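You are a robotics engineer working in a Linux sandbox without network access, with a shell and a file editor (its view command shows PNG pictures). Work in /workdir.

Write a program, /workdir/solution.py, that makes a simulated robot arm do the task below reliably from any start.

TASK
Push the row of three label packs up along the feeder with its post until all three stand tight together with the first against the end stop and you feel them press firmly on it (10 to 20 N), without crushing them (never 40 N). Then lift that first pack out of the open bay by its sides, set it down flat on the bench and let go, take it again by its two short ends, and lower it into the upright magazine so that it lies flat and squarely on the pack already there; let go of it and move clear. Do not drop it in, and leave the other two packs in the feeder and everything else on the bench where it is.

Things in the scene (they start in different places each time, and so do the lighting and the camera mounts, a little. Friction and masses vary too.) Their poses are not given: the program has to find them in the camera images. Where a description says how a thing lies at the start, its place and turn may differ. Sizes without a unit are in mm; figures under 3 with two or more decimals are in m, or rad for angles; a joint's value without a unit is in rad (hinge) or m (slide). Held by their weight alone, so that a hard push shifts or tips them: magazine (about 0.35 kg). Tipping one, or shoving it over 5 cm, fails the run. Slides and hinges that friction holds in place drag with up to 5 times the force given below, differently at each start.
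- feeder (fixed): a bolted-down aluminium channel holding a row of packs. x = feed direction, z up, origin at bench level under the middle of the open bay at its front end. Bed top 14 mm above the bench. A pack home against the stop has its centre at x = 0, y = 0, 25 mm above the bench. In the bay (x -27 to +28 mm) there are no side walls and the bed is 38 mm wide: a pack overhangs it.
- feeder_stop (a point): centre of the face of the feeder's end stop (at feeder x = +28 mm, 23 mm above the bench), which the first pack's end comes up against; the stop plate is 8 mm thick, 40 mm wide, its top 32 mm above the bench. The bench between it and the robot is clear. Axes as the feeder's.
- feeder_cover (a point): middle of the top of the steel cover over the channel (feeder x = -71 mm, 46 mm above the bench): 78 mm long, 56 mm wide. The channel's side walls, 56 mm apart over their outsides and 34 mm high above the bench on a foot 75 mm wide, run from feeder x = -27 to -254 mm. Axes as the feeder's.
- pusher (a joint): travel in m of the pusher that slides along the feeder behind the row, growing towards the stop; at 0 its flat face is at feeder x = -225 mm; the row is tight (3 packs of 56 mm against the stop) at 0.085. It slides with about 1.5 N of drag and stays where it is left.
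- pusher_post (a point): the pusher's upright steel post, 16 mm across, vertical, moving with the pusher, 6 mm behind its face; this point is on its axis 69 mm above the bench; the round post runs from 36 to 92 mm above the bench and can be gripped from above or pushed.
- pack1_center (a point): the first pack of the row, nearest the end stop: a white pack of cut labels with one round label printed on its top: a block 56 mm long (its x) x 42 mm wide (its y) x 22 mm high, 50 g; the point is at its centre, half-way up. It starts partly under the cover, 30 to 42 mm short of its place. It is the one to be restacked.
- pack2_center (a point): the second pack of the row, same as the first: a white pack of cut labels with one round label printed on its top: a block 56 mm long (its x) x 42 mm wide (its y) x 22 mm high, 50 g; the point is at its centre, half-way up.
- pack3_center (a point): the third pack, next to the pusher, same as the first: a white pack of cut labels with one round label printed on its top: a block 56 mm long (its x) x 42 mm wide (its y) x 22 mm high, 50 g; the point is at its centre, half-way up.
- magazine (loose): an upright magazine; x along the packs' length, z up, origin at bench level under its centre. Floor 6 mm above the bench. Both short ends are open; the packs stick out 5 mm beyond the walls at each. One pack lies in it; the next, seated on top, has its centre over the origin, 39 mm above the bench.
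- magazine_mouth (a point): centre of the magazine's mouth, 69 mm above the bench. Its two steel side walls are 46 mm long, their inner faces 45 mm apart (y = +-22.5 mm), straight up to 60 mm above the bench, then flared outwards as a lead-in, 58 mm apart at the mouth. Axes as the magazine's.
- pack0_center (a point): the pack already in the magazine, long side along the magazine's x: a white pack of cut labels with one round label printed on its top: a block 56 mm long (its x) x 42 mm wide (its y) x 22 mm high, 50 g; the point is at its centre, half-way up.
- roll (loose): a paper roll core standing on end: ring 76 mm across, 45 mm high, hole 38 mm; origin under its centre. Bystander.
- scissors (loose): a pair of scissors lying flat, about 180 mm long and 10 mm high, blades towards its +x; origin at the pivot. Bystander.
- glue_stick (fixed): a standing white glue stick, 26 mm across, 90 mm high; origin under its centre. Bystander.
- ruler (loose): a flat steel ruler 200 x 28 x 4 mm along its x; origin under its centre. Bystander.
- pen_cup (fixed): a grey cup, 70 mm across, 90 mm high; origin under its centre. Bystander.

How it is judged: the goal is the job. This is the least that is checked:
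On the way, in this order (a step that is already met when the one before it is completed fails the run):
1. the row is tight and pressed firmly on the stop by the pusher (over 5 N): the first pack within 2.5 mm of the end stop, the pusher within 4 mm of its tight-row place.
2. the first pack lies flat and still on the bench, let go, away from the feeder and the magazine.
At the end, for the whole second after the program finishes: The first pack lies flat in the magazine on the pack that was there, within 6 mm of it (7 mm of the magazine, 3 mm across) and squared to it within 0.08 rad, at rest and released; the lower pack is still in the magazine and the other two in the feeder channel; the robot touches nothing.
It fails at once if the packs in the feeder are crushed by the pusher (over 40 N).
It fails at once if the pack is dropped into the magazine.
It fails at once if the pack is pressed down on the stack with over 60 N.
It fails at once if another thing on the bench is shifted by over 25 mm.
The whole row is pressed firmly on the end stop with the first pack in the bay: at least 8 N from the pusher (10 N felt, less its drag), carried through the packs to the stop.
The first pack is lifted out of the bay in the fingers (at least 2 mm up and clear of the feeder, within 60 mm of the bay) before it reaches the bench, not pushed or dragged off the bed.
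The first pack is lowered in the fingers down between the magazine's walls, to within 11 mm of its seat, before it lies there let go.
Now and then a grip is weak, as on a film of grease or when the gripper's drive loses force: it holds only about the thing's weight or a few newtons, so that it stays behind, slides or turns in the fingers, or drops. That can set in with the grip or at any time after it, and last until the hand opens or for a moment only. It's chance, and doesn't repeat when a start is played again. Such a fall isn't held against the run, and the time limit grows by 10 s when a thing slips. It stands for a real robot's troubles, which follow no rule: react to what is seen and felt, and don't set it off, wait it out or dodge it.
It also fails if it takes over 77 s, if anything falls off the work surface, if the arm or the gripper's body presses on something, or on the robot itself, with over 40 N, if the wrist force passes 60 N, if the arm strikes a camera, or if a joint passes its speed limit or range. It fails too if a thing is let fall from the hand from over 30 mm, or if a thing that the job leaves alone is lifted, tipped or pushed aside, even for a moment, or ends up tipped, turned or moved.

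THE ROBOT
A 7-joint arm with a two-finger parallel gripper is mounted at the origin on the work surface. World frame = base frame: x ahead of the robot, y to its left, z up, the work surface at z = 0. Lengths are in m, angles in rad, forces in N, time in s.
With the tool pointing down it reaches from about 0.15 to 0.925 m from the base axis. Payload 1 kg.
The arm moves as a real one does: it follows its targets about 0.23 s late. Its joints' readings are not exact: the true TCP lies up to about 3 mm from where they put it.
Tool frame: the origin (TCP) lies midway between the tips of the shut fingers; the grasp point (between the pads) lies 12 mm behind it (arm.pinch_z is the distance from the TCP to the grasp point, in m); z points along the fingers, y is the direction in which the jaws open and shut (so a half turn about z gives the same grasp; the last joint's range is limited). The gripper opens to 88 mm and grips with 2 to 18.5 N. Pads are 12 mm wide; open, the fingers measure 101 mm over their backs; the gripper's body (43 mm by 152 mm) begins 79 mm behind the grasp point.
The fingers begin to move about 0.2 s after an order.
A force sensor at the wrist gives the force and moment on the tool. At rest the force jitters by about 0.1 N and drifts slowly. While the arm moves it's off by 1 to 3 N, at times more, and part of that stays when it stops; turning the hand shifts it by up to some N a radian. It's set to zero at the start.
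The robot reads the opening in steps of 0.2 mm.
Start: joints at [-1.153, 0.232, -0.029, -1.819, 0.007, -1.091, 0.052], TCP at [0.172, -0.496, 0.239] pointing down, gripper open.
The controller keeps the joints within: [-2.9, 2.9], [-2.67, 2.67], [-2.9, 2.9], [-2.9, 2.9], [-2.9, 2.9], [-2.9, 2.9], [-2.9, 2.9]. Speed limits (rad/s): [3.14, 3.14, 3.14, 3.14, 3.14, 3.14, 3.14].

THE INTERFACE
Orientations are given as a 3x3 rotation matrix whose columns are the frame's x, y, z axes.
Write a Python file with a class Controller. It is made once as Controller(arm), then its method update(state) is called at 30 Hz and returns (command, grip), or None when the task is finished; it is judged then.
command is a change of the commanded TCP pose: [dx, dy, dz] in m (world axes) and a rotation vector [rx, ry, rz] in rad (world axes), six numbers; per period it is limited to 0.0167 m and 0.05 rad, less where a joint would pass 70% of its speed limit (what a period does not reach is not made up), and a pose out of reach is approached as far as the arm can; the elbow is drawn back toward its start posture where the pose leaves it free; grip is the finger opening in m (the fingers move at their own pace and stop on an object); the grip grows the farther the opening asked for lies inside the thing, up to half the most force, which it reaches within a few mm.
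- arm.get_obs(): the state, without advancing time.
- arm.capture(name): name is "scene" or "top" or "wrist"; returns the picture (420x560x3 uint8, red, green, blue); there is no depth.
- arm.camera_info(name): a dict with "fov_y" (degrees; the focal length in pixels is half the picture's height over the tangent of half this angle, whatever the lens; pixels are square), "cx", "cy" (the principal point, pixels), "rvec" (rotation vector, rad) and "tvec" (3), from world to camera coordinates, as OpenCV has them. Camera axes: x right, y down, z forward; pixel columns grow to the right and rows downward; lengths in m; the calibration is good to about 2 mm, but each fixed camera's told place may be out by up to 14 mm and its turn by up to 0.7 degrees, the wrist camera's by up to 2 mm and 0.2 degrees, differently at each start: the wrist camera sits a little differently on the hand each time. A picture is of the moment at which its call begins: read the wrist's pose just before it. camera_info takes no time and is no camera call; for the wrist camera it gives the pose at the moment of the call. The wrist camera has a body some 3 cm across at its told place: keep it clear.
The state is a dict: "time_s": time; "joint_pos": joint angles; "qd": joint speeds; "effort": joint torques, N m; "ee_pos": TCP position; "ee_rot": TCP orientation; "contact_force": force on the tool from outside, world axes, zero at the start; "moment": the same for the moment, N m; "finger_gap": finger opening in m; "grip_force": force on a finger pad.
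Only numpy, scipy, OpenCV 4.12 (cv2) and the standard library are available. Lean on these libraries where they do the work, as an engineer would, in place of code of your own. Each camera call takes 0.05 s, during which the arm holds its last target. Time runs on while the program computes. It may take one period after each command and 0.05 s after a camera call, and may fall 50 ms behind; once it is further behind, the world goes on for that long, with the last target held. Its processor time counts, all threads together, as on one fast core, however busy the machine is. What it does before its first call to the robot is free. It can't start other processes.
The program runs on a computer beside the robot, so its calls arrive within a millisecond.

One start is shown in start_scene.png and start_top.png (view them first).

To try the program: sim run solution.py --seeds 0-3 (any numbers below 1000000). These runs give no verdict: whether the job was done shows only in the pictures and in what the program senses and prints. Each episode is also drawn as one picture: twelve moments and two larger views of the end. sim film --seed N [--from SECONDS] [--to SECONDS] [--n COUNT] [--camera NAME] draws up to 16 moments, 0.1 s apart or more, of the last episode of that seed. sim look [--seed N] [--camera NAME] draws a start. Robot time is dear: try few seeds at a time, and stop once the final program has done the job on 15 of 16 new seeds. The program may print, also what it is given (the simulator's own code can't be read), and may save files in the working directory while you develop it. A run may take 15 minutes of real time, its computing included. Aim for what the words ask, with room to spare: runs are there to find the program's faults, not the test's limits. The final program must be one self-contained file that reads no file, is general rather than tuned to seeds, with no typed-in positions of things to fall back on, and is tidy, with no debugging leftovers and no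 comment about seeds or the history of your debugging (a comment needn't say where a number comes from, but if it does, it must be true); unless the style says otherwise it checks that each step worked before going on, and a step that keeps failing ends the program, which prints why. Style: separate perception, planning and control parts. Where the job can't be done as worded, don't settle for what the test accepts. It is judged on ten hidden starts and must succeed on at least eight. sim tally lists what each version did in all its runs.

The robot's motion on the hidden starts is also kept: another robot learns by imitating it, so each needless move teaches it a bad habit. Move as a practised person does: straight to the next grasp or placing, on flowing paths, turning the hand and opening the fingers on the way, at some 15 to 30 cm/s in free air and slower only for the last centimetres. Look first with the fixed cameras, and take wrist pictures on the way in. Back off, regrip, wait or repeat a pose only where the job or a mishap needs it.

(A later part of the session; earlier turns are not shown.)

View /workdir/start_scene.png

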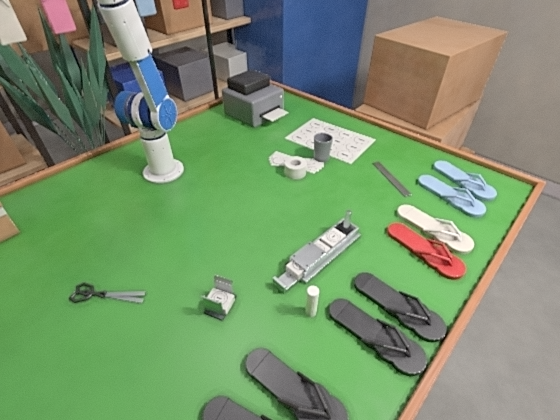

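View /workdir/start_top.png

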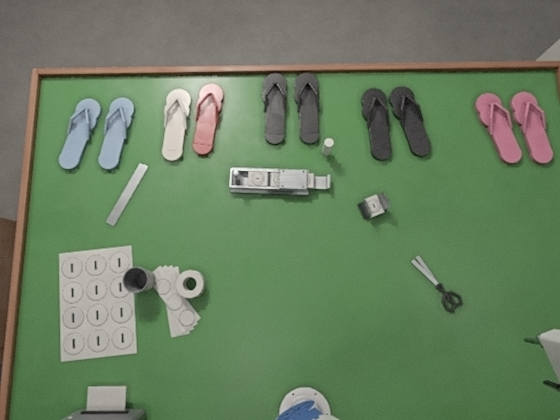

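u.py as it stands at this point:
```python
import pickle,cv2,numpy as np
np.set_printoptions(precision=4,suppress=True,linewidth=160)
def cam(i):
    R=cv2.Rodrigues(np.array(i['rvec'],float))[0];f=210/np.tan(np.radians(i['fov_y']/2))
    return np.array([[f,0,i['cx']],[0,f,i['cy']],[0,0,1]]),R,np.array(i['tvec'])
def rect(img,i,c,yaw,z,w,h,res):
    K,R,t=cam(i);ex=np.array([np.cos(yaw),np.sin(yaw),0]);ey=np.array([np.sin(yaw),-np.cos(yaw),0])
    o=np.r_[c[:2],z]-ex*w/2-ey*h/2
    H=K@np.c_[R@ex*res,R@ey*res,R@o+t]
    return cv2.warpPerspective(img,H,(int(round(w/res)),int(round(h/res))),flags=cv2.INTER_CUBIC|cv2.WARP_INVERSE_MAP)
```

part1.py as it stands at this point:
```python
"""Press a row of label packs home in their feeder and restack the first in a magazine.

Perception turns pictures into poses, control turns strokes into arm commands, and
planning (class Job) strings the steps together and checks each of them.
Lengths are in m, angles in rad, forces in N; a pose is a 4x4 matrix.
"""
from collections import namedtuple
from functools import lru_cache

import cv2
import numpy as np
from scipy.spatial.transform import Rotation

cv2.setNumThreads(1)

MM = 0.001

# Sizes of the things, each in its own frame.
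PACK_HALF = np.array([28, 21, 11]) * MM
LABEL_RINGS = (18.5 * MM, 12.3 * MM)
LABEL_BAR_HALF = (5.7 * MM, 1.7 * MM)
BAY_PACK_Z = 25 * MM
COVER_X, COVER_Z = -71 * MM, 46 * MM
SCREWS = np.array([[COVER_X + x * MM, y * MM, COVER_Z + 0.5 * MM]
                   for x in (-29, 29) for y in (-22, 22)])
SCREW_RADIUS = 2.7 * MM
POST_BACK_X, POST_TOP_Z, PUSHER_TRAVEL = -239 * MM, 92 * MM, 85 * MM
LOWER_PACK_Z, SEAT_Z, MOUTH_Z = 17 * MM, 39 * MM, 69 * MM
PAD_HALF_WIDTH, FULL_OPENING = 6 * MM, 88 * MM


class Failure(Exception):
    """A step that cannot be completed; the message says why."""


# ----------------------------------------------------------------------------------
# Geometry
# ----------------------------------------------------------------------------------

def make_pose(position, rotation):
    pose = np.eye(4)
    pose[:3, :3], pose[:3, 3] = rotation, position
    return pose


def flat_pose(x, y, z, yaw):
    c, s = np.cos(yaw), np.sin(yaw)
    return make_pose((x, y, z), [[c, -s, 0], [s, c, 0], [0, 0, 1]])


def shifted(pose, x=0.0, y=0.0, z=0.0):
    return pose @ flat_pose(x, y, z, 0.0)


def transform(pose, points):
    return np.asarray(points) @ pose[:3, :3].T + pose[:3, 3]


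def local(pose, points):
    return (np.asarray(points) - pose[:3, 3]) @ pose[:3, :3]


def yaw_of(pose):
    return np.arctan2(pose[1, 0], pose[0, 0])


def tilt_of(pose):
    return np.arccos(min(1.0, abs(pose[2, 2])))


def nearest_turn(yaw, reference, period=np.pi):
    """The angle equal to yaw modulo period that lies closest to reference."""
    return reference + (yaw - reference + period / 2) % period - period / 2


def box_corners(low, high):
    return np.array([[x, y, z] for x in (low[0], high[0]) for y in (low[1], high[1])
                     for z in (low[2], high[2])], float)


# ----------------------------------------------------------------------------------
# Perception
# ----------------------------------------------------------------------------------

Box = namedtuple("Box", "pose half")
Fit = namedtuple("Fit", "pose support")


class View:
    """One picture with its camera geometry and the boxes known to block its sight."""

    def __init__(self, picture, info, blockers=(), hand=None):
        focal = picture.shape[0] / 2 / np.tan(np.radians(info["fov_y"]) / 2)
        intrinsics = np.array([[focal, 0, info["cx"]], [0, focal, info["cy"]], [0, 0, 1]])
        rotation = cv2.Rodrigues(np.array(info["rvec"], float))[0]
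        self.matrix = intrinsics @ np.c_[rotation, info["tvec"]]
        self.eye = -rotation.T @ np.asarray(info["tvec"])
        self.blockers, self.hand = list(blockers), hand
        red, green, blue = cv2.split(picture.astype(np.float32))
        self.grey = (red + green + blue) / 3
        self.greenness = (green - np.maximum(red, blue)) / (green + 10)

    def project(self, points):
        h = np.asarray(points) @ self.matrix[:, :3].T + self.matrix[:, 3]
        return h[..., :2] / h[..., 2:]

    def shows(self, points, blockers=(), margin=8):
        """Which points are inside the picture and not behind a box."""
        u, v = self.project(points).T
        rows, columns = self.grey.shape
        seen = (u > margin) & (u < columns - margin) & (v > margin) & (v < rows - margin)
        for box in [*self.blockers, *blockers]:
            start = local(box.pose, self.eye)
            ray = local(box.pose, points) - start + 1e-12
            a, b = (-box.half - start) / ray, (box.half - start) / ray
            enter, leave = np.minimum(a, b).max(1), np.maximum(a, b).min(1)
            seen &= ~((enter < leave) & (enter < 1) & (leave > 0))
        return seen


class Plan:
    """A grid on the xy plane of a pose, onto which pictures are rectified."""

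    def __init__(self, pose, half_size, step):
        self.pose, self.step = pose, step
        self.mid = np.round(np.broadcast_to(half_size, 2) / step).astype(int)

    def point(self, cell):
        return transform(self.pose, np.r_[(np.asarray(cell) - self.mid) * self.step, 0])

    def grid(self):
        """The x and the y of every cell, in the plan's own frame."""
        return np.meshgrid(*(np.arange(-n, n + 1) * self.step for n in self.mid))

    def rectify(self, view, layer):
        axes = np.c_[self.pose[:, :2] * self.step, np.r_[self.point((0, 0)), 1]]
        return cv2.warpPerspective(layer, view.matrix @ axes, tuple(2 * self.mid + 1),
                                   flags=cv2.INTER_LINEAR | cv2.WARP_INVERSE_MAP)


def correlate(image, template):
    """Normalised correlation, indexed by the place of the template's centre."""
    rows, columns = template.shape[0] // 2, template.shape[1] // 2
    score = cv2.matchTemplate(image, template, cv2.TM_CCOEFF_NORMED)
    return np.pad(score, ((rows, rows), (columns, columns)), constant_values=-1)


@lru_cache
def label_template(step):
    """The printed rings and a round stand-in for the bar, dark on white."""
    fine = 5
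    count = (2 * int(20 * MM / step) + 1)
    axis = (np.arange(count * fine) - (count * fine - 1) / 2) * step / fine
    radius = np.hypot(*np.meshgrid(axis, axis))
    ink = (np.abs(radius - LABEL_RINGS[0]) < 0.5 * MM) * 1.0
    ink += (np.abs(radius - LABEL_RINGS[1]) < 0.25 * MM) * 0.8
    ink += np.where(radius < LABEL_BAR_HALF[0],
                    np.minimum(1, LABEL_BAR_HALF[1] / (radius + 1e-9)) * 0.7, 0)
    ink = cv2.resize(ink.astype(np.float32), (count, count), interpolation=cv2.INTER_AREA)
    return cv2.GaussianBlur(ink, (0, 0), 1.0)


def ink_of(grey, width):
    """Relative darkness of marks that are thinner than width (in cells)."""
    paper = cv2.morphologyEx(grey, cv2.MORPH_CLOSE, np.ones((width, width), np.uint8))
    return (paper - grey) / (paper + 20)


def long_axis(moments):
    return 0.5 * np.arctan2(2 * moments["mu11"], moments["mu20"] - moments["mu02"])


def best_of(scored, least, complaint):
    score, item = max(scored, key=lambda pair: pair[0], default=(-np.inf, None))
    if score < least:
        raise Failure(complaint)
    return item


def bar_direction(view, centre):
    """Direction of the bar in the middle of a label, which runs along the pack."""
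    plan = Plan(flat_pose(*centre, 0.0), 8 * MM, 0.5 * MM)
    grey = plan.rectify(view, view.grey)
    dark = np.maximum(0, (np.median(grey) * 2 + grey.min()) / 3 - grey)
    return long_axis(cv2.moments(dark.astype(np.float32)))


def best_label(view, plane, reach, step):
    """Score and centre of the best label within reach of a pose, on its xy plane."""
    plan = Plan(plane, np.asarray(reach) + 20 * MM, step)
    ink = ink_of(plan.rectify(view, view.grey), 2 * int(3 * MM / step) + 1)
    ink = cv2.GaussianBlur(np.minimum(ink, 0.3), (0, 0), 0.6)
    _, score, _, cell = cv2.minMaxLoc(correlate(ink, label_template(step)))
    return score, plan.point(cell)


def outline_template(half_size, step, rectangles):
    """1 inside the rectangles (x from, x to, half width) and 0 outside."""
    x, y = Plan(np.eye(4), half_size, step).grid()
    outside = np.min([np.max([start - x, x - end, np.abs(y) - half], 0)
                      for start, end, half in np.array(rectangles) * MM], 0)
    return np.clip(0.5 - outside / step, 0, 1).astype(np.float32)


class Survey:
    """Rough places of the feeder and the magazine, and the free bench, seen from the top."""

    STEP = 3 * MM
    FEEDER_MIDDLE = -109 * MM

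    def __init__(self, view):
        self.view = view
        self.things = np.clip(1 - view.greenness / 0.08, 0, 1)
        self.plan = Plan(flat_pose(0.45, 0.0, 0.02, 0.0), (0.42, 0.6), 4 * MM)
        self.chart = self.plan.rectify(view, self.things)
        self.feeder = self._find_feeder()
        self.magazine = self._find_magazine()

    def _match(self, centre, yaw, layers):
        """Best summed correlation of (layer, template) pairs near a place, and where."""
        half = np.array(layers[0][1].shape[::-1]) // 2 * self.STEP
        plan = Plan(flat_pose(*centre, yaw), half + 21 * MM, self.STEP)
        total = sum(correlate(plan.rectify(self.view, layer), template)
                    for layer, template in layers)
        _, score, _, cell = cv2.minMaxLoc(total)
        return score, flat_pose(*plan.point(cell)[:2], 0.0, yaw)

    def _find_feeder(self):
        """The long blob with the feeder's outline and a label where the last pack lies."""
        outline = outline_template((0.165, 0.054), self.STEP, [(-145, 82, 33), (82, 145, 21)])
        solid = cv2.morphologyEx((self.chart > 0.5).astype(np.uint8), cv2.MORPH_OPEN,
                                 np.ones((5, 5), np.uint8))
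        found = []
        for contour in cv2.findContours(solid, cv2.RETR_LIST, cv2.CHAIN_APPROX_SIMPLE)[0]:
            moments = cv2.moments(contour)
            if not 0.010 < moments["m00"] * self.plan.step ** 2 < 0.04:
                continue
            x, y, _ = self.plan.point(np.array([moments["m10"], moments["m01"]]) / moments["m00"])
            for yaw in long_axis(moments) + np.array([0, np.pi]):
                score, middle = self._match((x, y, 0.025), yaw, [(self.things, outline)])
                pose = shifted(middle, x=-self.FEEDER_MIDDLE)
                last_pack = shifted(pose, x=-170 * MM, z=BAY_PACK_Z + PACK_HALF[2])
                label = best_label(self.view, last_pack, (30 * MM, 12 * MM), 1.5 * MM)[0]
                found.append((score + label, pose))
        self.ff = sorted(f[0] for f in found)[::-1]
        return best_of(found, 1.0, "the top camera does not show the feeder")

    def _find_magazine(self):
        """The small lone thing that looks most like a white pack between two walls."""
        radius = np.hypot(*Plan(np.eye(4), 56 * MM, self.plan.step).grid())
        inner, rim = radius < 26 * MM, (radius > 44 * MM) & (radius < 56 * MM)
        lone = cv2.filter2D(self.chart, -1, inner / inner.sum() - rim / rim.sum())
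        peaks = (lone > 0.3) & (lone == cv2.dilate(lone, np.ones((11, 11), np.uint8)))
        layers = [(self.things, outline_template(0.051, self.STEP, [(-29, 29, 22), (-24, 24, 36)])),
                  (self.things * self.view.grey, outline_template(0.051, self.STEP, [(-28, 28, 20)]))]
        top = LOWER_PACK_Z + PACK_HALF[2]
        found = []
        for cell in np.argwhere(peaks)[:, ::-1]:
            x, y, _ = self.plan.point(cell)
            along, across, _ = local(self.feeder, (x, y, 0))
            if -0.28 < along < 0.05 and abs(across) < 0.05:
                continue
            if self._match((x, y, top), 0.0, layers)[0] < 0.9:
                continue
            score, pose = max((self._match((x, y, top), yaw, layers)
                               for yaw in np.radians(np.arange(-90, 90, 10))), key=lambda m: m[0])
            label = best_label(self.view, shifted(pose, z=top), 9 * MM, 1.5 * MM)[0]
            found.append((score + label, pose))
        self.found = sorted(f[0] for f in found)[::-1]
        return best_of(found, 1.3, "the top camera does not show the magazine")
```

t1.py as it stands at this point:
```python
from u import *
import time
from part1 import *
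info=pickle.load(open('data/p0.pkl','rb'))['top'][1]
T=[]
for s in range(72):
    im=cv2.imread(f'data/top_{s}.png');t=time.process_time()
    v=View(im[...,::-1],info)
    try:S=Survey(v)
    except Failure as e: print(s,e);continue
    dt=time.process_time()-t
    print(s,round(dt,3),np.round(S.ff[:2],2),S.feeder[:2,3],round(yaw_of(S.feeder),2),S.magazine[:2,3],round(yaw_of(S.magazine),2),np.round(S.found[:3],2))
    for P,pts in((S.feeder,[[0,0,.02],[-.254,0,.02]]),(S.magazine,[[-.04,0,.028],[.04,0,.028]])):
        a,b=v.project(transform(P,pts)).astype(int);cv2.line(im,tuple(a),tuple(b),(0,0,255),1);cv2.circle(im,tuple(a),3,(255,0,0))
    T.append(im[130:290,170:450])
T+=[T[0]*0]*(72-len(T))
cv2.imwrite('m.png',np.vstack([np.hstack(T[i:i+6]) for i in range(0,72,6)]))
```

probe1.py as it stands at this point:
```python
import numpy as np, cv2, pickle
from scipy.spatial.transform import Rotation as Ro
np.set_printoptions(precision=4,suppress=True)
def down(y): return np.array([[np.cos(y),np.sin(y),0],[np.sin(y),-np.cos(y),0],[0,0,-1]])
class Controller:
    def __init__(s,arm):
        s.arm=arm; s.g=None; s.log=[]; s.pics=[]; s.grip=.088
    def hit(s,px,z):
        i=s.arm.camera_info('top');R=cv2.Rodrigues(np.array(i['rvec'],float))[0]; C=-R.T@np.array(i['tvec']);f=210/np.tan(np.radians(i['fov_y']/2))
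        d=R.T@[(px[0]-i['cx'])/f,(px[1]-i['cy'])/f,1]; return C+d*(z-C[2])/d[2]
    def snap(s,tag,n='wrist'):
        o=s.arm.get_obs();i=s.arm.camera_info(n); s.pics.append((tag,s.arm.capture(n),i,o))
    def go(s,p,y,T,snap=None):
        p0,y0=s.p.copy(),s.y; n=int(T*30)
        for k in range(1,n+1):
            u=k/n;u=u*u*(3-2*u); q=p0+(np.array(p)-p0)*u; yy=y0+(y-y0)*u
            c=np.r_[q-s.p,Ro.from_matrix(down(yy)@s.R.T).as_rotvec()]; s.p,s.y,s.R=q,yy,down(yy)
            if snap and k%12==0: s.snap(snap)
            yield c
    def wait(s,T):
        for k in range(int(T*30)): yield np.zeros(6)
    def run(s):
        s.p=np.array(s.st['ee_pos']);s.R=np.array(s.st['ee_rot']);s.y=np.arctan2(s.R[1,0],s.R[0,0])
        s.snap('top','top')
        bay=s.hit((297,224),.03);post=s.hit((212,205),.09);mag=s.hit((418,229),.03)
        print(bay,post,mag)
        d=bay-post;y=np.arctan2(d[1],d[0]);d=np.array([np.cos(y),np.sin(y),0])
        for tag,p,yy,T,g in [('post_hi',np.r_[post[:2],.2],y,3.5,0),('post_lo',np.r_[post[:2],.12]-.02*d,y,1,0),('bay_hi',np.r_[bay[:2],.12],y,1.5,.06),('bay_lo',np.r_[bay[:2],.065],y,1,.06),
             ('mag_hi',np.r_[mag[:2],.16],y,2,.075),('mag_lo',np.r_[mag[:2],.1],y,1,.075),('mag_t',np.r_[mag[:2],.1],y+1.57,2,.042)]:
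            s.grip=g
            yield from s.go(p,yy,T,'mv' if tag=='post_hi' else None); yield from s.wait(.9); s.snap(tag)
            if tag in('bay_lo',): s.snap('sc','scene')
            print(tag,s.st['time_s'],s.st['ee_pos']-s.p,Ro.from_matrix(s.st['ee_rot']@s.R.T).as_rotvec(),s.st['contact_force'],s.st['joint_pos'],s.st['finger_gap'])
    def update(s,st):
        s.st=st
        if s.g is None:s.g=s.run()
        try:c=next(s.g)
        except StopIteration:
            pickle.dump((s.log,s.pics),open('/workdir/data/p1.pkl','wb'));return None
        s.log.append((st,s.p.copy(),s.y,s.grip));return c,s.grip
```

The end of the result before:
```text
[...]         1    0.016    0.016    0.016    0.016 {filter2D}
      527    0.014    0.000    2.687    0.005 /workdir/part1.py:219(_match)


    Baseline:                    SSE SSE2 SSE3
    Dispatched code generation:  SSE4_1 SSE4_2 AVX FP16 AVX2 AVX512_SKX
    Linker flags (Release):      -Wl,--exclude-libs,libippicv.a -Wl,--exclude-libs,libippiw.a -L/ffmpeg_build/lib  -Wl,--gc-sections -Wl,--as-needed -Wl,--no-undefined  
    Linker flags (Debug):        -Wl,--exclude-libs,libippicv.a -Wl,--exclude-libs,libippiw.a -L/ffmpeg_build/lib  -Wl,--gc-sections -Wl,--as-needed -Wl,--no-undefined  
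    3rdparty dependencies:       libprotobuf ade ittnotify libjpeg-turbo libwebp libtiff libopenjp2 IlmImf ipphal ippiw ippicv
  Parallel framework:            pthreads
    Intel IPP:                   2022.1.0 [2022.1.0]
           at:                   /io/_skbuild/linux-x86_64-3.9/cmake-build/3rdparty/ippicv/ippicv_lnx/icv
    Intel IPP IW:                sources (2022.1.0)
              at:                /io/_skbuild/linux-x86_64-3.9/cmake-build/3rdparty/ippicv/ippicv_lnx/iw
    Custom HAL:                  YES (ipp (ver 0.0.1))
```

```bash
cd /workdir; python3 - <<'E'
s=open('part1.py').read()
s=s.replace("cv2.setNumThreads(1)\n","cv2.setNumThreads(1)\ncv2.ipp.setUseIPP(False)    # IPP is slow on small templates\n")
s=s.replace("peaks = (lone > 0.3) &","peaks = (lone > 0.45) &")
a=s.index("        found = []\n        for cell in np.argwhere");b=s.index("        self.found = sorted")
s=s[:a]+'''        places = []
        for cell in np.argwhere(peaks)[:, ::-1]:
            x, y, _ = self.plan.point(cell)
            along, across, _ = local(self.feeder, (x, y, 0))
            if not (-0.28 < along < 0.05 and abs(across) < 0.05):
                label = best_label(self.view, flat_pose(x, y, top, 0), 21 * MM, 1.5 * MM)[0]
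                places.append((label + lone[cell[1], cell[0]], (x, y, top)))
        found = []
        for _, place in sorted(places, reverse=True)[:4]:
            score, pose = max((self._match(place, yaw, layers)
                               for yaw in np.radians(np.arange(-90, 90, 15))), key=lambda m: m[0])
            label = best_label(self.view, shifted(pose, z=top), 9 * MM, 1.5 * MM)[0]
            found.append((score + label, pose))
        self.pl = np.round([p[0] for p in sorted(places, reverse=True)[:4]],2), np.argmax([f[0] for f in found])
'''+s[b:]
s+='''

class Model:
    """Points on the printed lines and the edges of a thing, for fitting its pose."""

    LINE, DARK_INSIDE, EDGE = 0, 1, 2

    def __init__(self):
        self.points, self.tangents = np.empty((0, 3)), np.empty((0, 3))
        self.kinds, self.weights = np.empty(0, int), np.empty(0)
        self.boxes = []

    def _add(self, points, tangents, kind, weight):
        self.points = np.vstack([self.points, points])
        self.tangents = np.vstack([self.tangents, np.broadcast_to(tangents, points.shape)])
        self.kinds = np.r_[self.kinds, np.full(len(points), kind)]
        self.weights = np.r_[self.weights, np.full(len(points), weight)]

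    def circle(self, centre, radius, count, kind, weight=1.0):
        angle = np.arange(count) * 2 * np.pi / count
        c, s = np.cos(angle), np.sin(angle)
        self._add(centre + radius * np.c_[c, s, 0 * c], np.c_[-s, c, 0 * c], kind, weight)

    def segment(self, start, end, count, kind, weight=1.0):
        start, end = np.array(start), np.array(end)
        share = (np.arange(count)[:, None] + 1) / (count + 1)
        self._add(start + share * (end - start), (end - start) / np.linalg.norm(end - start),
                  kind, weight)

    def rectangle(self, half_x, half_y, z, counts, kind, weight=1.0):
        corners = [(half_x, -half_y, z), (half_x, half_y, z), (-half_x, half_y, z),
                   (-half_x, -half_y, z)]
        for side in range(4):
            self.segment(corners[side], corners[(side + 1) % 4], counts[side % 2], kind, weight)


def pack_model(centre_z=0.0):
    model, top = Model(), centre_z + PACK_HALF[2]
    model.circle((0, 0, top), LABEL_RINGS[0], 48, Model.LINE)
    model.circle((0, 0, top), LABEL_RINGS[1], 24, Model.LINE, 0.5)
    model.rectangle(*LABEL_BAR_HALF, top, (1, 5), Model.DARK_INSIDE)
    model.rectangle(*PACK_HALF[:2], top, (16, 18), Model.EDGE, 0.4)
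    return model


def magazine_walls():
    """Boxes round the magazine's walls and their flares, in the magazine's frame."""
    return [Box(flat_pose(0, side * y * MM, z * MM, 0), np.array(half) * MM) for side in (-1, 1)
            for y, z, half in ((24.5, 33, (24, 2.2, 27)), (27.5, 65, (24, 5, 6)))]


def magazine_model():
    model = pack_model(LOWER_PACK_Z)
    model.boxes = magazine_walls()
    return model


def feeder_model():
    model = Model()
    for screw in SCREWS:
        model.circle(screw, SCREW_RADIUS, 12, Model.DARK_INSIDE)
    return model


PACK, MAGAZINE, FEEDER = pack_model(), magazine_model(), feeder_model()


def match_outline(model, pose, view, seen, reach):
    """For each seen model point: its image normal, and how far along it the feature lies."""
    points = transform(pose, model.points[seen])
    pixels = view.project(points)
    along = view.project(points + model.tangents[seen] @ pose[:3, :3].T * MM) - pixels
    normals = np.c_[-along[:, 1], along[:, 0]] / np.linalg.norm(along, axis=1)[:, None]
    offsets = np.arange(-2 * reach - 3, 2 * reach + 3.5) / 2
    samples = (pixels[:, None] + offsets[:, None] * normals[:, None]).astype(np.float32)
    grey = cv2.remap(view.smooth, samples, None, cv2.INTER_CUBIC)
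    slope = grey[:, 4:-2] - grey[:, 2:-4]
    valley = (grey[:, 6:] + grey[:, :-6]) / 2 - grey[:, 3:-3]
    kinds = model.kinds[seen, None]
    response = np.where(kinds == Model.LINE, valley,
                        np.where(kinds == Model.DARK_INSIDE, slope, np.abs(slope)))
    offsets = offsets[3:-3]
    before, here, after = response[:, :-2], response[:, 1:-1], response[:, 2:]
    peaks = np.where((here >= before) & (here > after), here, 0)
    best = np.argmax(peaks * np.exp(-0.5 * (offsets[1:-1] / (0.7 * reach)) ** 2), 1)
    rows = np.arange(len(best))
    before, here, after = before[rows, best], here[rows, best], after[rows, best]
    distance = offsets[1:-1][best] + 0.25 * (before - after) / np.minimum(before - 2 * here + after, -1e-6)
    found = peaks[rows, best] > 2.5
    return pixels, normals, np.where(found, distance, 0), found


def fit_model(model, views, guess, spread, reaches=(4, 3, 2, 2)):
    """Refine a pose on the pictures. spread is the doubt about guess (x, y, z and 3 turns).

    The result's support is the share of the visible label or screw points that agree.
    """
    boxes = [Box(guess @ box.pose, box.half) for box in model.boxes]
    sights = [(view, view.shows(transform(guess, model.points), boxes)) for view in views]
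    sights = [(view, seen) for view, seen in sights if seen.sum() >= 12]
    if not sights:
        return Fit(guess, 0.0)
    change, pose = np.zeros(6), guess
    for reach in reaches:
        rows, misses, weights, printed = [], [], [], []
        for view, seen in sights:
            pixels, normals, distance, found = match_outline(model, pose, view, seen, reach)
            points = model.points[seen]
            matrix = view.matrix @ pose
            depth = points @ matrix[2, :3] + matrix[2, 3]
            gradient = (normals @ matrix[:2, :3]
                        - (normals * pixels).sum(1)[:, None] * matrix[2, :3]) / depth[:, None]
            rows.append(np.c_[gradient, np.cross(points, gradient)])
            misses.append(distance)
            weights.append(model.weights[seen] * found)
            printed.append(model.kinds[seen] != Model.EDGE)
        rows, misses, weights, printed = map(np.concatenate, (rows, misses, weights, printed))
        stiffness, step = (0.5 / np.asarray(spread)) ** 2, np.zeros(6)
        for scale in (reach / 2, reach / 4, reach / 6):
            robust = weights / (1 + ((misses - rows @ step) / scale) ** 2)
            step = np.linalg.solve((rows.T * robust) @ rows + np.diag(stiffness),
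                                   (rows.T * robust) @ misses - stiffness * change)
        change += step
        pose = guess @ make_pose(change[:3], Rotation.from_rotvec(change[3:]).as_matrix())
    agree = (weights > 0) & (np.abs(misses - rows @ step) < 0.6)
    return Fit(pose, (agree & printed).sum() / max(printed.sum(), 30))


RESTING = (0.02, 0.02, 3 * MM, 0.002, 0.002, 0.2)
LOOSE = (0.02, 0.02, 0.02, 0.3, 0.3, 0.3)


def spot_feeder(view, rough):
    """Search round a rough pose for the four screws of the feeder's cover."""
    cover = shifted(rough, x=COVER_X, z=SCREWS[0, 2])
    plan = Plan(cover, (75 * MM, 65 * MM), MM)
    ink = ink_of(plan.rectify(view, view.grey), 9)
    dots = cv2.GaussianBlur(cv2.morphologyEx(ink, cv2.MORPH_OPEN, np.ones((3, 3), np.uint8)),
                            (0, 0), 1.2)
    screws, best = local(cover, transform(rough, SCREWS)), (-1.0, None)
    for turn in np.arange(-0.12, 0.13, 0.03):
        cells = plan.mid + transform(flat_pose(0, 0, 0, turn), screws)[:, :2] / MM
        layers = [cv2.getRectSubPix(dots, (71, 71), tuple(cell)) for cell in cells]
        _, score, _, at = cv2.minMaxLoc(np.min(layers, 0) + np.mean(layers, 0) / 4)
        if score > best[0]:
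            best = (score, cover @ flat_pose(*(np.array(at) - 35) * MM, 0, turn))
    return shifted(best[1], x=-COVER_X, z=-SCREWS[0, 2])
'''
s=s.replace('''        self.greenness = (green - np.maximum(red, blue)) / (green + 10)
''','''        self.smooth = cv2.GaussianBlur(self.grey, (0, 0), 0.6)
        self.greenness = (green - np.maximum(red, blue)) / (green + 10)
''')
open('part1.py','w').write(s)
t=open('t1.py').read()
t=t.replace("np.round(S.found[:3],2)","np.round(S.found[:3],2),S.pl")
open('t1.py','w').write(t)
E
python3 t1.py | awk '{print}' | cut -c1-170
cat > t3.py <<'E'
from u import *
import time
from part1 import *
L,P=pickle.load(open('data/p1.pkl','rb'))
V=[View(p[1],p[2]) for p in P];S=Survey(V[0])
def sh(f): return f'{f.pose[:3,3]*1000} yaw {yaw_of(f.pose):.4f} tilt {tilt_of(f.pose):.3f} sup {f.support:.2f}'
print(S.feeder[:3,3],yaw_of(S.feeder))
for k in range(4,13):
    t=time.process_time();g=spot_feeder(V[k],S.feeder);t1=time.process_time();f=fit_model(FEEDER,[V[k]],g,RESTING);print(k,sh(f),t1-t,time.process_time()-t1)
f=fit_model(FEEDER,V[6:13],f.pose,RESTING);print(sh(f))
for k in (1,2,3,4,14,15,16):
    t=time.process_time();sc,c=best_label(V[k],shifted(S.magazine,z=.028),.03,MM);y=bar_direction(V[k],c);t1=time.process_time()
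    f=fit_model(MAGAZINE,[V[k]],flat_pose(c[0],c[1],0,y),RESTING);print(k,round(sc,2),round(y,3),sh(f),t1-t,time.process_time()-t1)
print(sh(fit_model(MAGAZINE,V[14:17],f.pose,RESTING)))
for k in (7,8,9,10,11):
    sc,c=best_label(V[k],shifted(S.feeder,x=-.17,z=.036),.03,MM);y=bar_direction(V[k],c)
    for sp in (RESTING,LOOSE):
      f=fit_model(PACK,[V[k]],flat_pose(c[0],c[1],.025,y),sp);print(k,round(sc,2),round(y,3),sh(f))
print(sh(fit_model(PACK,V[7:12],f.pose,LOOSE)))
E
python3 t3.py
```

```text
0 0.061 [1.57 1.26] [ 0.506  -0.0057] -1.81 [ 0.4824 -0.3573] -0.52 [2.23 1.65 1.54] (array([1.51, 1.13, 1.11, 1.07], dtype=float32), np.int64(0))
1 0.054 [1.52 1.08] [0.6532 0.0769] -1.33 [ 0.4612 -0.1891] 0.26 [2.28 1.52 1.52] (array([1.47, 1.15, 1.11, 1.11], dtype=float32), np.int64(0))
2 0.051 [1.51 1.09] [0.5358 0.0425] -1.8 [ 0.6631 -0.2112] -0.26 [2.07 1.52 1.46] (array([1.34, 1.17, 1.11, 1.1 ], dtype=float32), np.int64(0))
3 0.052 [1.59 1.11] [ 0.5538 -0.0316] -1.55 [ 0.6194 -0.3025] -0.52 [2.04 1.7  1.6 ] (array([1.42, 1.2 , 1.16, 1.15], dtype=float32), np.int64(0))
4 0.049 [1.61 1.15] [0.568  0.0513] -1.89 [ 0.499 -0.302] 0.0 [2.32 1.62 1.53] (array([1.55, 1.13, 1.11, 1.1 ], dtype=float32), np.int64(0))
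5 0.052 [1.68 1.09] [0.4877 0.1373] -1.68 [ 0.631 -0.257] 0.0 [1.98 1.56 1.54] (array([1.3 , 1.18, 1.16, 1.09], dtype=float32), np.int64(0))
6 0.056 [1.64 1.28] [ 0.5582 -0.1096] -1.65 [ 0.442 -0.128] 0.0 [2.36 1.6  1.59] (array([1.57, 1.14, 1.1 , 1.07], dtype=float32), np.int64(0))
7 0.055 [1.52 1.04] [0.5917 0.1012] -1.74 [ 0.5879 -0.3643] -0.26 [2.08 1.79 1.58] (array([1.4 , 1.24, 1.15, 1.11], dtype=float32), np.int64(0))
8 0.055 [1.58 1.24] [0.5213 0.0426] -1.47 [ 0.5644 -0.1742] 0.26 [2.33 1.54 1.46] (array([1.53, 1.17, 1.1 , 1.09], dtype=float32), np.int64(0))
9 0.052 [1.6  1.08] [ 0.6179 -0.0564] -1.41 [ 0.6311 -0.2072] -0.26 [2.37 1.46 1.45] (array([1.6 , 1.1 , 1.07, 1.07], dtype=float32), np.int64(0))
10 0.049 [1.57 1.18] [ 0.5281 -0.0607] -1.79 [ 0.7031 -0.1872] -0.26 [2.43 1.52 1.45] (array([1.59, 1.16, 1.14, 1.09], dtype=float32), np.int64(0))
11 0.051 [1.55 1.02] [ 0.4534 -0.1151] -1.81 [ 0.5663 -0.2819] 0.26 [2.26 1.55 1.52] (array([1.49, 1.17, 1.13, 1.12], dtype=float32), np.int64(0))
12 0.049 [1.64 1.1 ] [0.4732 0.1415] -1.75 [ 0.582 -0.206] 0.0 [2.09 1.59 1.58] (array([1.32, 1.12, 1.11, 1.11], dtype=float32), np.int64(0))
13 0.046 [1.6  0.96] [0.5516 0.0349] -1.69 [ 0.4271 -0.2072] -0.26 [2.2  1.57 1.52] (array([1.45, 1.13, 1.1 , 1.09], dtype=float32), np.int64(0))
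14 0.05 [1.61 1.22] [ 0.5053 -0.0518] -1.42 [ 0.647 -0.136] 0.0 [2.38 1.59 1.58] (array([1.52, 1.15, 1.13, 1.11], dtype=float32), np.int64(0))
15 0.046 [1.65 1.12] [ 0.5297 -0.0442] -1.82 [ 0.4196 -0.2022] -0.26 [2.38 1.55 1.5 ] (array([1.5 , 1.12, 1.09, 1.09], dtype=float32), np.int64(0))
16 0.052 [1.6  1.16] [ 0.5362 -0.0548] -1.63 [ 0.4164 -0.3382] 0.26 [1.9  1.59 1.53] (array([1.36, 1.23, 1.08, 1.07], dtype=float32), np.int64(0))
17 0.071 [1.57 1.1 ] [0.6172 0.0214] -1.66 [ 0.6343 -0.3384] -0.52 [2.23 1.6  1.43] (array([1.42, 1.16, 1.12, 1.1 ], dtype=float32), np.int64(0))
18 0.071 [1.56 1.24] [0.5126 0.0674] -1.81 [ 0.5407 -0.2814] -0.26 [2.35 1.61 1.58] (array([1.43, 1.22, 1.12, 1.09], dtype=float32), np.int64(0))
19 0.064 [1.61 1.12] [ 0.5698 -0.0311] -1.8 [ 0.5584 -0.3093] -0.52 [2.23 1.63 1.53] (array([1.39, 1.15, 1.12, 1.11], dtype=float32), np.int64(0))
20 0.051 [1.57 1.19] [ 0.5325 -0.0872] -1.57 [ 0.454 -0.218] 0.0 [2.17 1.49 1.49] (array([1.34, 1.13, 1.1 , 1.08], dtype=float32), np.int64(0))
21 0.052 [1.65 1.14] [ 0.6076 -0.0043] -1.78 [ 0.385 -0.31 ] 0.0 [2.28 1.57 1.52] (array([1.52, 1.12, 1.08, 1.07], dtype=float32), np.int64(0))
22 0.057 [1.65 1.21] [0.6214 0.0284] -1.49 [ 0.603 -0.273] 0.0 [2.21 1.49 1.48] (array([1.43, 1.11, 1.1 , 1.08], dtype=float32), np.int64(0))
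23 0.051 [1.58 1.19] [0.515  0.0057] -1.8 [ 0.5554 -0.1145] -0.52 [2.32 1.57 1.56] (array([1.51, 1.15, 1.09, 1.07], dtype=float32), np.int64(0))
24 0.051 [1.57 1.07] [ 0.5272 -0.1073] -1.59 [ 0.458 -0.229] 0.0 [2.04 1.54 1.47] (array([1.3 , 1.17, 1.13, 1.12], dtype=float32), np.int64(0))
25 0.049 [1.63 1.11] [ 0.595  -0.1083] -1.62 [ 0.5847 -0.2934] -0.26 [2.23 1.61 1.57] (array([1.52, 1.2 , 1.14, 1.1 ], dtype=float32), np.int64(0))
26 0.046 [1.6  1.15] [0.6413 0.0237] -1.5 [ 0.6012 -0.1589] -0.26 [2.4  1.65 1.61] (array([1.44, 1.12, 1.08, 1.08], dtype=float32), np.int64(0))
27 0.051 [1.52 1.23] [ 0.5313 -0.1009] -1.69 [ 0.435 -0.221] 0.0 [2.33 1.75 1.68] (array([1.55, 1.2 , 1.17, 1.15], dtype=float32), np.int64(0))
28 0.055 [1.64 1.13] [0.4824 0.0606] -1.82 [ 0.5548 -0.2371] -0.26 [2.39 1.66 1.55] (array([1.39, 1.16, 1.13, 1.08], dtype=float32), np.int64(0))
29 0.055 [1.73 1.16] [ 0.4499 -0.0067] -1.68 [ 0.4697 -0.2021] 0.26 [2.41 1.57 1.48] (array([1.56, 1.27, 1.2 , 1.12], dtype=float32), np.int64(0))
30 0.052 [1.68 1.26] [ 0.5318 -0.011 ] -1.5 [ 0.4919 -0.2563] -0.26 [2.38 1.52 1.49] (array([1.57, 1.13, 1.1 , 1.08], dtype=float32), np.int64(0))
31 0.053 [1.57 1.18] [ 0.5664 -0.0592] -1.47 [ 0.4365 -0.2894] 0.52 [2.27 1.57 1.54] (array([1.52, 1.13, 1.09, 1.08], dtype=float32), np.int64(0))
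32 0.052 [1.59 1.11] [0.5457 0.1385] -1.65 [ 0.6343 -0.2779] 0.26 [2.05 1.57 1.5 ] (array([1.31, 1.13, 1.09, 1.08], dtype=float32), np.int64(0))
33 0.046 [1.6  1.21] [ 0.4955 -0.0438] -1.72 [ 0.558 -0.266] 0.0 [2.33 1.6  1.54] (array([1.52, 1.13, 1.12, 1.11], dtype=float32), np.int64(0))
34 0.056 [1.6  1.13] [0.5648 0.1268] -1.52 [ 0.5209 -0.3239] -0.52 [2.22 1.61 1.59] (array([1.3 , 1.21, 1.14, 1.14], dtype=float32), np.int64(0))
35 0.05 [1.65 1.11] [ 0.4927 -0.0335] -1.35 [ 0.559 -0.337] 0.0 [2.23 1.55 1.55] (array([1.4 , 1.09, 1.07, 1.07], dtype=float32), np.int64(0))
36 0.049 [1.59 1.13] [ 0.6225 -0.0195] -1.65 [ 0.5415 -0.231 ] 0.26 [2.3  1.55 1.54] (array([1.42, 1.12, 1.07, 1.07], dtype=float32), np.int64(0))
37 0.054 [1.56 1.08] [0.6508 0.0617] -1.44 [ 0.514 -0.387] 0.0 [1.99 1.64 1.61] (array([1.27, 1.11, 1.09, 1.09], dtype=float32), np.int64(0))
38 0.052 [1.58 1.24] [ 0.5263 -0.1232] -1.51 [ 0.47  -0.345] 0.0 [2.15 1.65 1.56] (array([1.34, 1.18, 1.17, 1.15], dtype=float32), np.int64(0))
39 0.054 [1.55 1.09] [ 0.6368 -0.0287] -1.67 [ 0.5404 -0.1542] 0.26 [2.22 1.65 1.6 ] (array([1.34, 1.16, 1.15, 1.14], dtype=float32), np.int64(0))
40 0.055 [1.67 1.13] [ 0.5022 -0.1032] -1.78 [ 0.5399 -0.3243] -0.26 [2.3  1.53 1.51] (array([1.54, 1.12, 1.08, 1.07], dtype=float32), np.int64(0))
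41 0.054 [1.68 1.22] [0.5884 0.0097] -1.41 [ 0.5567 -0.3374] -0.26 [2.29 1.61 1.46] (array([1.58, 1.13, 1.11, 1.11], dtype=float32), np.int64(0))
42 0.048 [1.66 1.05] [ 0.6474 -0.0674] -1.51 [ 0.55  -0.137] 0.0 [2.26 1.62 1.52] (array([1.47, 1.15, 1.06, 1.06], dtype=float32), np.int64(0))
43 0.051 [1.71 1.13] [0.5765 0.0115] -1.42 [ 0.483 -0.137] 0.0 [2.45 1.57 1.49] (array([1.65, 1.19, 1.07, 1.04], dtype=float32), np.int64(0))
44 0.055 [1.61 1.18] [ 0.6104 -0.0226] -1.31 [ 0.6391 -0.2672] -0.26 [2.04 1.64 1.54] (array([1.42, 1.18, 1.08, 1.07], dtype=float32), np.int64(0))
45 0.051 [1.55 1.12] [ 0.6677 -0.0479] -1.42 [ 0.5631 -0.1592] -0.26 [2.45 1.64 1.49] (array([1.55, 1.1 , 1.09, 1.08], dtype=float32), np.int64(0))
46 0.046 [1.61 1.2 ] [ 0.6217 -0.0794] -1.5 [ 0.4407 -0.3494] -0.26 [2.21 1.56 1.51] (array([1.36, 1.18, 1.09, 1.07], dtype=float32), np.int64(0))
47 0.05 [1.66 1.13] [0.624  0.0354] -1.76 [ 0.531 -0.262] 0.0 [2.39 1.62 1.51] (array([1.61, 1.12, 1.12, 1.11], dtype=float32), np.int64(0))
48 0.05 [1.57 1.11] [ 0.5114 -0.0257] -1.5 [ 0.5994 -0.1265] -0.52 [2.24 1.76 1.7 ] (array([1.35, 1.24, 1.22, 1.15], dtype=float32), np.int64(0))
49 0.051 [1.6  1.14] [0.5238 0.0549] -1.5 [ 0.414 -0.136] 0.26 [2.37 1.69 1.62] (array([1.54, 1.14, 1.14, 1.12], dtype=float32), np.int64(0))
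50 0.054 [1.59 1.06] [0.5875 0.1355] -1.34 [ 0.574 -0.297] 0.0 [2.28 1.57 1.56] (array([1.5 , 1.12, 1.11, 1.11], dtype=float32), np.int64(0))
51 0.052 [1.62 1.21] [ 0.5752 -0.1172] -1.74 [ 0.4132 -0.1291] 0.26 [2.09 1.57 1.42] (array([1.33, 1.15, 1.1 , 1.08], dtype=float32), np.int64(0))
52 0.055 [1.61 1.13] [0.5831 0.0295] -1.82 [ 0.454 -0.16 ] 0.0 [2.33 1.56 1.56] (array([1.56, 1.1 , 1.1 , 1.09], dtype=float32), np.int64(0))
53 0.051 [1.62 1.09] [0.643  0.0809] -1.35 [ 0.6399 -0.2803] -0.26 [2.04 1.69 1.54] (array([1.47, 1.17, 1.12, 1.07], dtype=float32), np.int64(0))
54 0.052 [1.63 1.08] [ 0.4712 -0.0038] -1.53 [ 0.559 -0.213] 0.0 [2.28 1.64 1.48] (array([1.46, 1.16, 1.07, 1.07], dtype=float32), np.int64(0))
55 0.05 [1.56 1.06] [ 0.5056 -0.0555] -1.73 [ 0.506 -0.278] 0.0 [2.36 1.58 1.53] (array([1.55, 1.13, 1.08, 1.04], dtype=float32), np.int64(0))
56 0.049 [1.6  1.03] [ 0.634  -0.0206] -1.43 [ 0.6199 -0.2843] -0.26 [2.36 1.51 1.49] (array([1.59, 1.21, 1.17, 1.11], dtype=float32), np.int64(0))
57 0.052 [1.65 1.16] [0.6289 0.014 ] -1.64 [ 0.5436 -0.3302] -0.26 [2.26 1.53 1.42] (array([1.54, 1.12, 1.1 , 1.1 ], dtype=float32), np.int64(0))
58 0.052 [1.51 1.25] [0.502  0.1257] -1.91 [ 0.6039 -0.2083] -0.26 [2.38 1.64 1.48] (array([1.47, 1.12, 1.12, 1.06], dtype=float32), np.int64(0))
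59 0.049 [1.61 1.12] [ 0.5654 -0.0514] -1.69 [ 0.4231 -0.2232] -0.26 [2.15 1.76 1.66] (array([1.46, 1.21, 1.16, 1.07], dtype=float32), np.int64(0))
60 0.049 [1.61 1.3 ] [ 0.4946 -0.0025] -1.36 [ 0.5919 -0.2123] -0.26 [2.33 1.57 1.55] (array([1.48, 1.15, 1.1 , 1.08], dtype=float32), np.int64(0))
61 0.051 [1.67 1.09] [0.48   0.1073] -1.48 [ 0.6023 -0.3059] 0.26 [2.23 1.68 1.56] (array([1.5 , 1.14, 1.11, 1.1 ], dtype=float32), np.int64(0))
62 0.053 [1.64 1.18] [0.5606 0.0973] -1.68 [ 0.5023 -0.1819] 0.26 [2.38 1.56 1.55] (array([1.53, 1.18, 1.11, 1.06], dtype=float32), np.int64(0))
63 0.051 [1.65 1.16] [ 0.4879 -0.0404] -1.57 [ 0.571 -0.322] 0.0 [2.11 1.58 1.48] (array([1.32, 1.09, 1.09, 1.08], dtype=float32), np.int64(0))
64 0.053 [1.57 1.23] [0.5511 0.0281] -1.64 [ 0.631 -0.226] 0.0 [2.3  1.53 1.47] (array([1.51, 1.08, 1.07, 1.07], dtype=float32), np.int64(0))
65 0.046 [1.72 1.3 ] [ 0.6137 -0.0704] -1.74 [ 0.639 -0.314] 0.0 [2.07 1.65 1.56] (array([1.26, 1.14, 1.11, 1.11], dtype=float32), np.int64(0))
66 0.046 [1.57 1.13] [ 0.5051 -0.0807] -1.52 [ 0.5047 -0.2974] -0.26 [2.33 1.62 1.46] (array([1.45, 1.13, 1.12, 1.08], dtype=float32), np.int64(0))
67 0.05 [1.57 1.15] [ 0.5555 -0.1189] -1.69 [ 0.419 -0.241] 0.0 [2.12 1.64 1.53] (array([1.37, 1.1 , 1.09, 1.08], dtype=float32), np.int64(0))
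68 0.049 [1.67 1.29] [0.5975 0.1256] -1.62 [ 0.5839 -0.3363] -0.26 [2.26 1.54 1.49] (array([1.29, 1.18, 1.15, 1.07], dtype=float32), np.int64(0))
69 0.048 [1.57 1.12] [ 0.673  -0.0344] -1.46 [ 0.6329 -0.1839] -0.52 [2.27 1.57 1.56] (array([1.29, 1.18, 1.18, 1.09], dtype=float32), np.int64(0))
70 0.048 [1.65 1.16] [ 0.6295 -0.0294] -1.35 [ 0.4516 -0.2382] -0.26 [2.18 1.6  1.53] (array([1.4 , 1.14, 1.11, 1.09], dtype=float32), np.int64(0))
71 0.048 [1.63 1.04] [ 0.688 -0.036] -1.5 [0.758 0.345] -1.57 [1.66 1.52 1.43] (array([1.11, 1.09, 1.08, 1.05], dtype=float32), np.int64(2))
[ 0.506  -0.0057  0.    ] -1.813664245278604
4 [496.3774  -5.1548  -0.1915] yaw -1.8115 tilt 0.000 sup 0.92 0.0020731130000000153 0.0027833100000000943
5 [496.5041  -4.6291  -1.0388] yaw -1.8143 tilt 0.000 sup 0.85 0.0020357800000001536 0.0019452049999999499
6 [496.5027  -4.9233  -1.4396] yaw -1.8138 tilt 0.000 sup 0.94 0.0020751869999999784 0.0020805620000001745
7 [496.8316  -5.4831  -1.1673] yaw -1.8108 tilt 0.000 sup 0.96 0.0018981650000000627 0.0018578870000001135
8 [496.7151  -5.5515  -1.4432] yaw -1.8139 tilt 0.000 sup 0.90 0.0020551140000000245 0.0019267560000000294
9 [496.983   -5.7924  -1.0069] yaw -1.8121 tilt 0.000 sup 0.77 0.0019423780000000779 0.0017676540000000074
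10 [496.7262  -5.8462  -1.25  ] yaw -1.8125 tilt 0.000 sup 0.70 0.0019458139999999347 0.0017849570000001425
11 [496.3404  -5.113   -1.5279] yaw -1.8141 tilt 0.000 sup 1.00 0.001999622999999895 0.0019884279999999865
12 [496.1895  -5.3764  -1.0637] yaw -1.8129 tilt 0.000 sup 0.88 0.0020093650000001517 0.001840436999999806
[496.377   -5.5268  -0.8141] yaw -1.8152 tilt 0.000 sup 0.88
1 0.41 -0.359 [ 477.7307 -354.867     0.2101] yaw -0.3642 tilt 0.000 sup 0.67 0.002273922000000095 0.002388690999999943
2 0.56 0.7 [ 478.1967 -354.4457   -0.3071] yaw 0.7157 tilt 0.000 sup 0.54 0.0011754010000000203 0.0029170219999998803
3 0.6 -0.323 [ 478.8251 -353.9459   -1.9206] yaw -0.3631 tilt 0.000 sup 1.00 0.0013842579999998605 0.002652853000000066
4 0.77 -0.384 [ 478.4713 -354.4796   -2.1187] yaw -0.3787 tilt 0.000 sup 1.00 0.0014093119999998294 0.0028240190000001775
14 0.56 -0.376 [ 478.3154 -354.4208   -2.6199] yaw -0.3794 tilt 0.000 sup 1.00 0.0010610429999999837 0.0027499779999999863
15 0.52 -0.391 [ 478.2107 -354.329    -2.1881] yaw -0.3866 tilt 0.000 sup 1.00 0.001234642000000008 0.00273964800000015
16 0.72 -0.348 [ 476.7797 -355.1216   -2.1403] yaw -0.3865 tilt 0.000 sup 1.00 0.0012389689999998676 0.003079009999999993
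[ 478.0953 -355.3362    0.1952] yaw -0.3882 tilt 0.001 sup 0.95
7 0.77 1.322 [537.9909 161.8725  22.0527] yaw 1.3311 tilt 0.000 sup 0.99
7 0.77 1.322 [538.2542 162.8569  20.3565] yaw 1.3294 tilt 0.012 sup 0.99
8 0.81 1.344 [537.9136 161.3671  21.6514] yaw 1.3268 tilt 0.000 sup 1.00
8 0.81 1.344 [537.9723 161.8282  20.4755] yaw 1.3266 tilt 0.016 sup 1.00
9 0.84 1.306 [537.9405 160.856   22.3219] yaw 1.3280 tilt 0.000 sup 0.99
9 0.84 1.306 [538.1515 161.025   21.8759] yaw 1.3267 tilt 0.025 sup 0.99
10 0.82 1.346 [537.7345 160.703   22.8287] yaw 1.3283 tilt 0.000 sup 1.00
10 0.82 1.346 [537.6669 160.8996  22.599 ] yaw 1.3275 tilt 0.020 sup 1.00
11 0.74 1.312 [537.638  162.0236  22.8393] yaw 1.3253 tilt 0.000 sup 0.95
11 0.74 1.312 [537.8231 163.2943  21.8108] yaw 1.3249 tilt 0.008 sup 0.96
[537.7936 160.6365  23.8656] yaw 1.3292 tilt 0.011 sup 0.98
```

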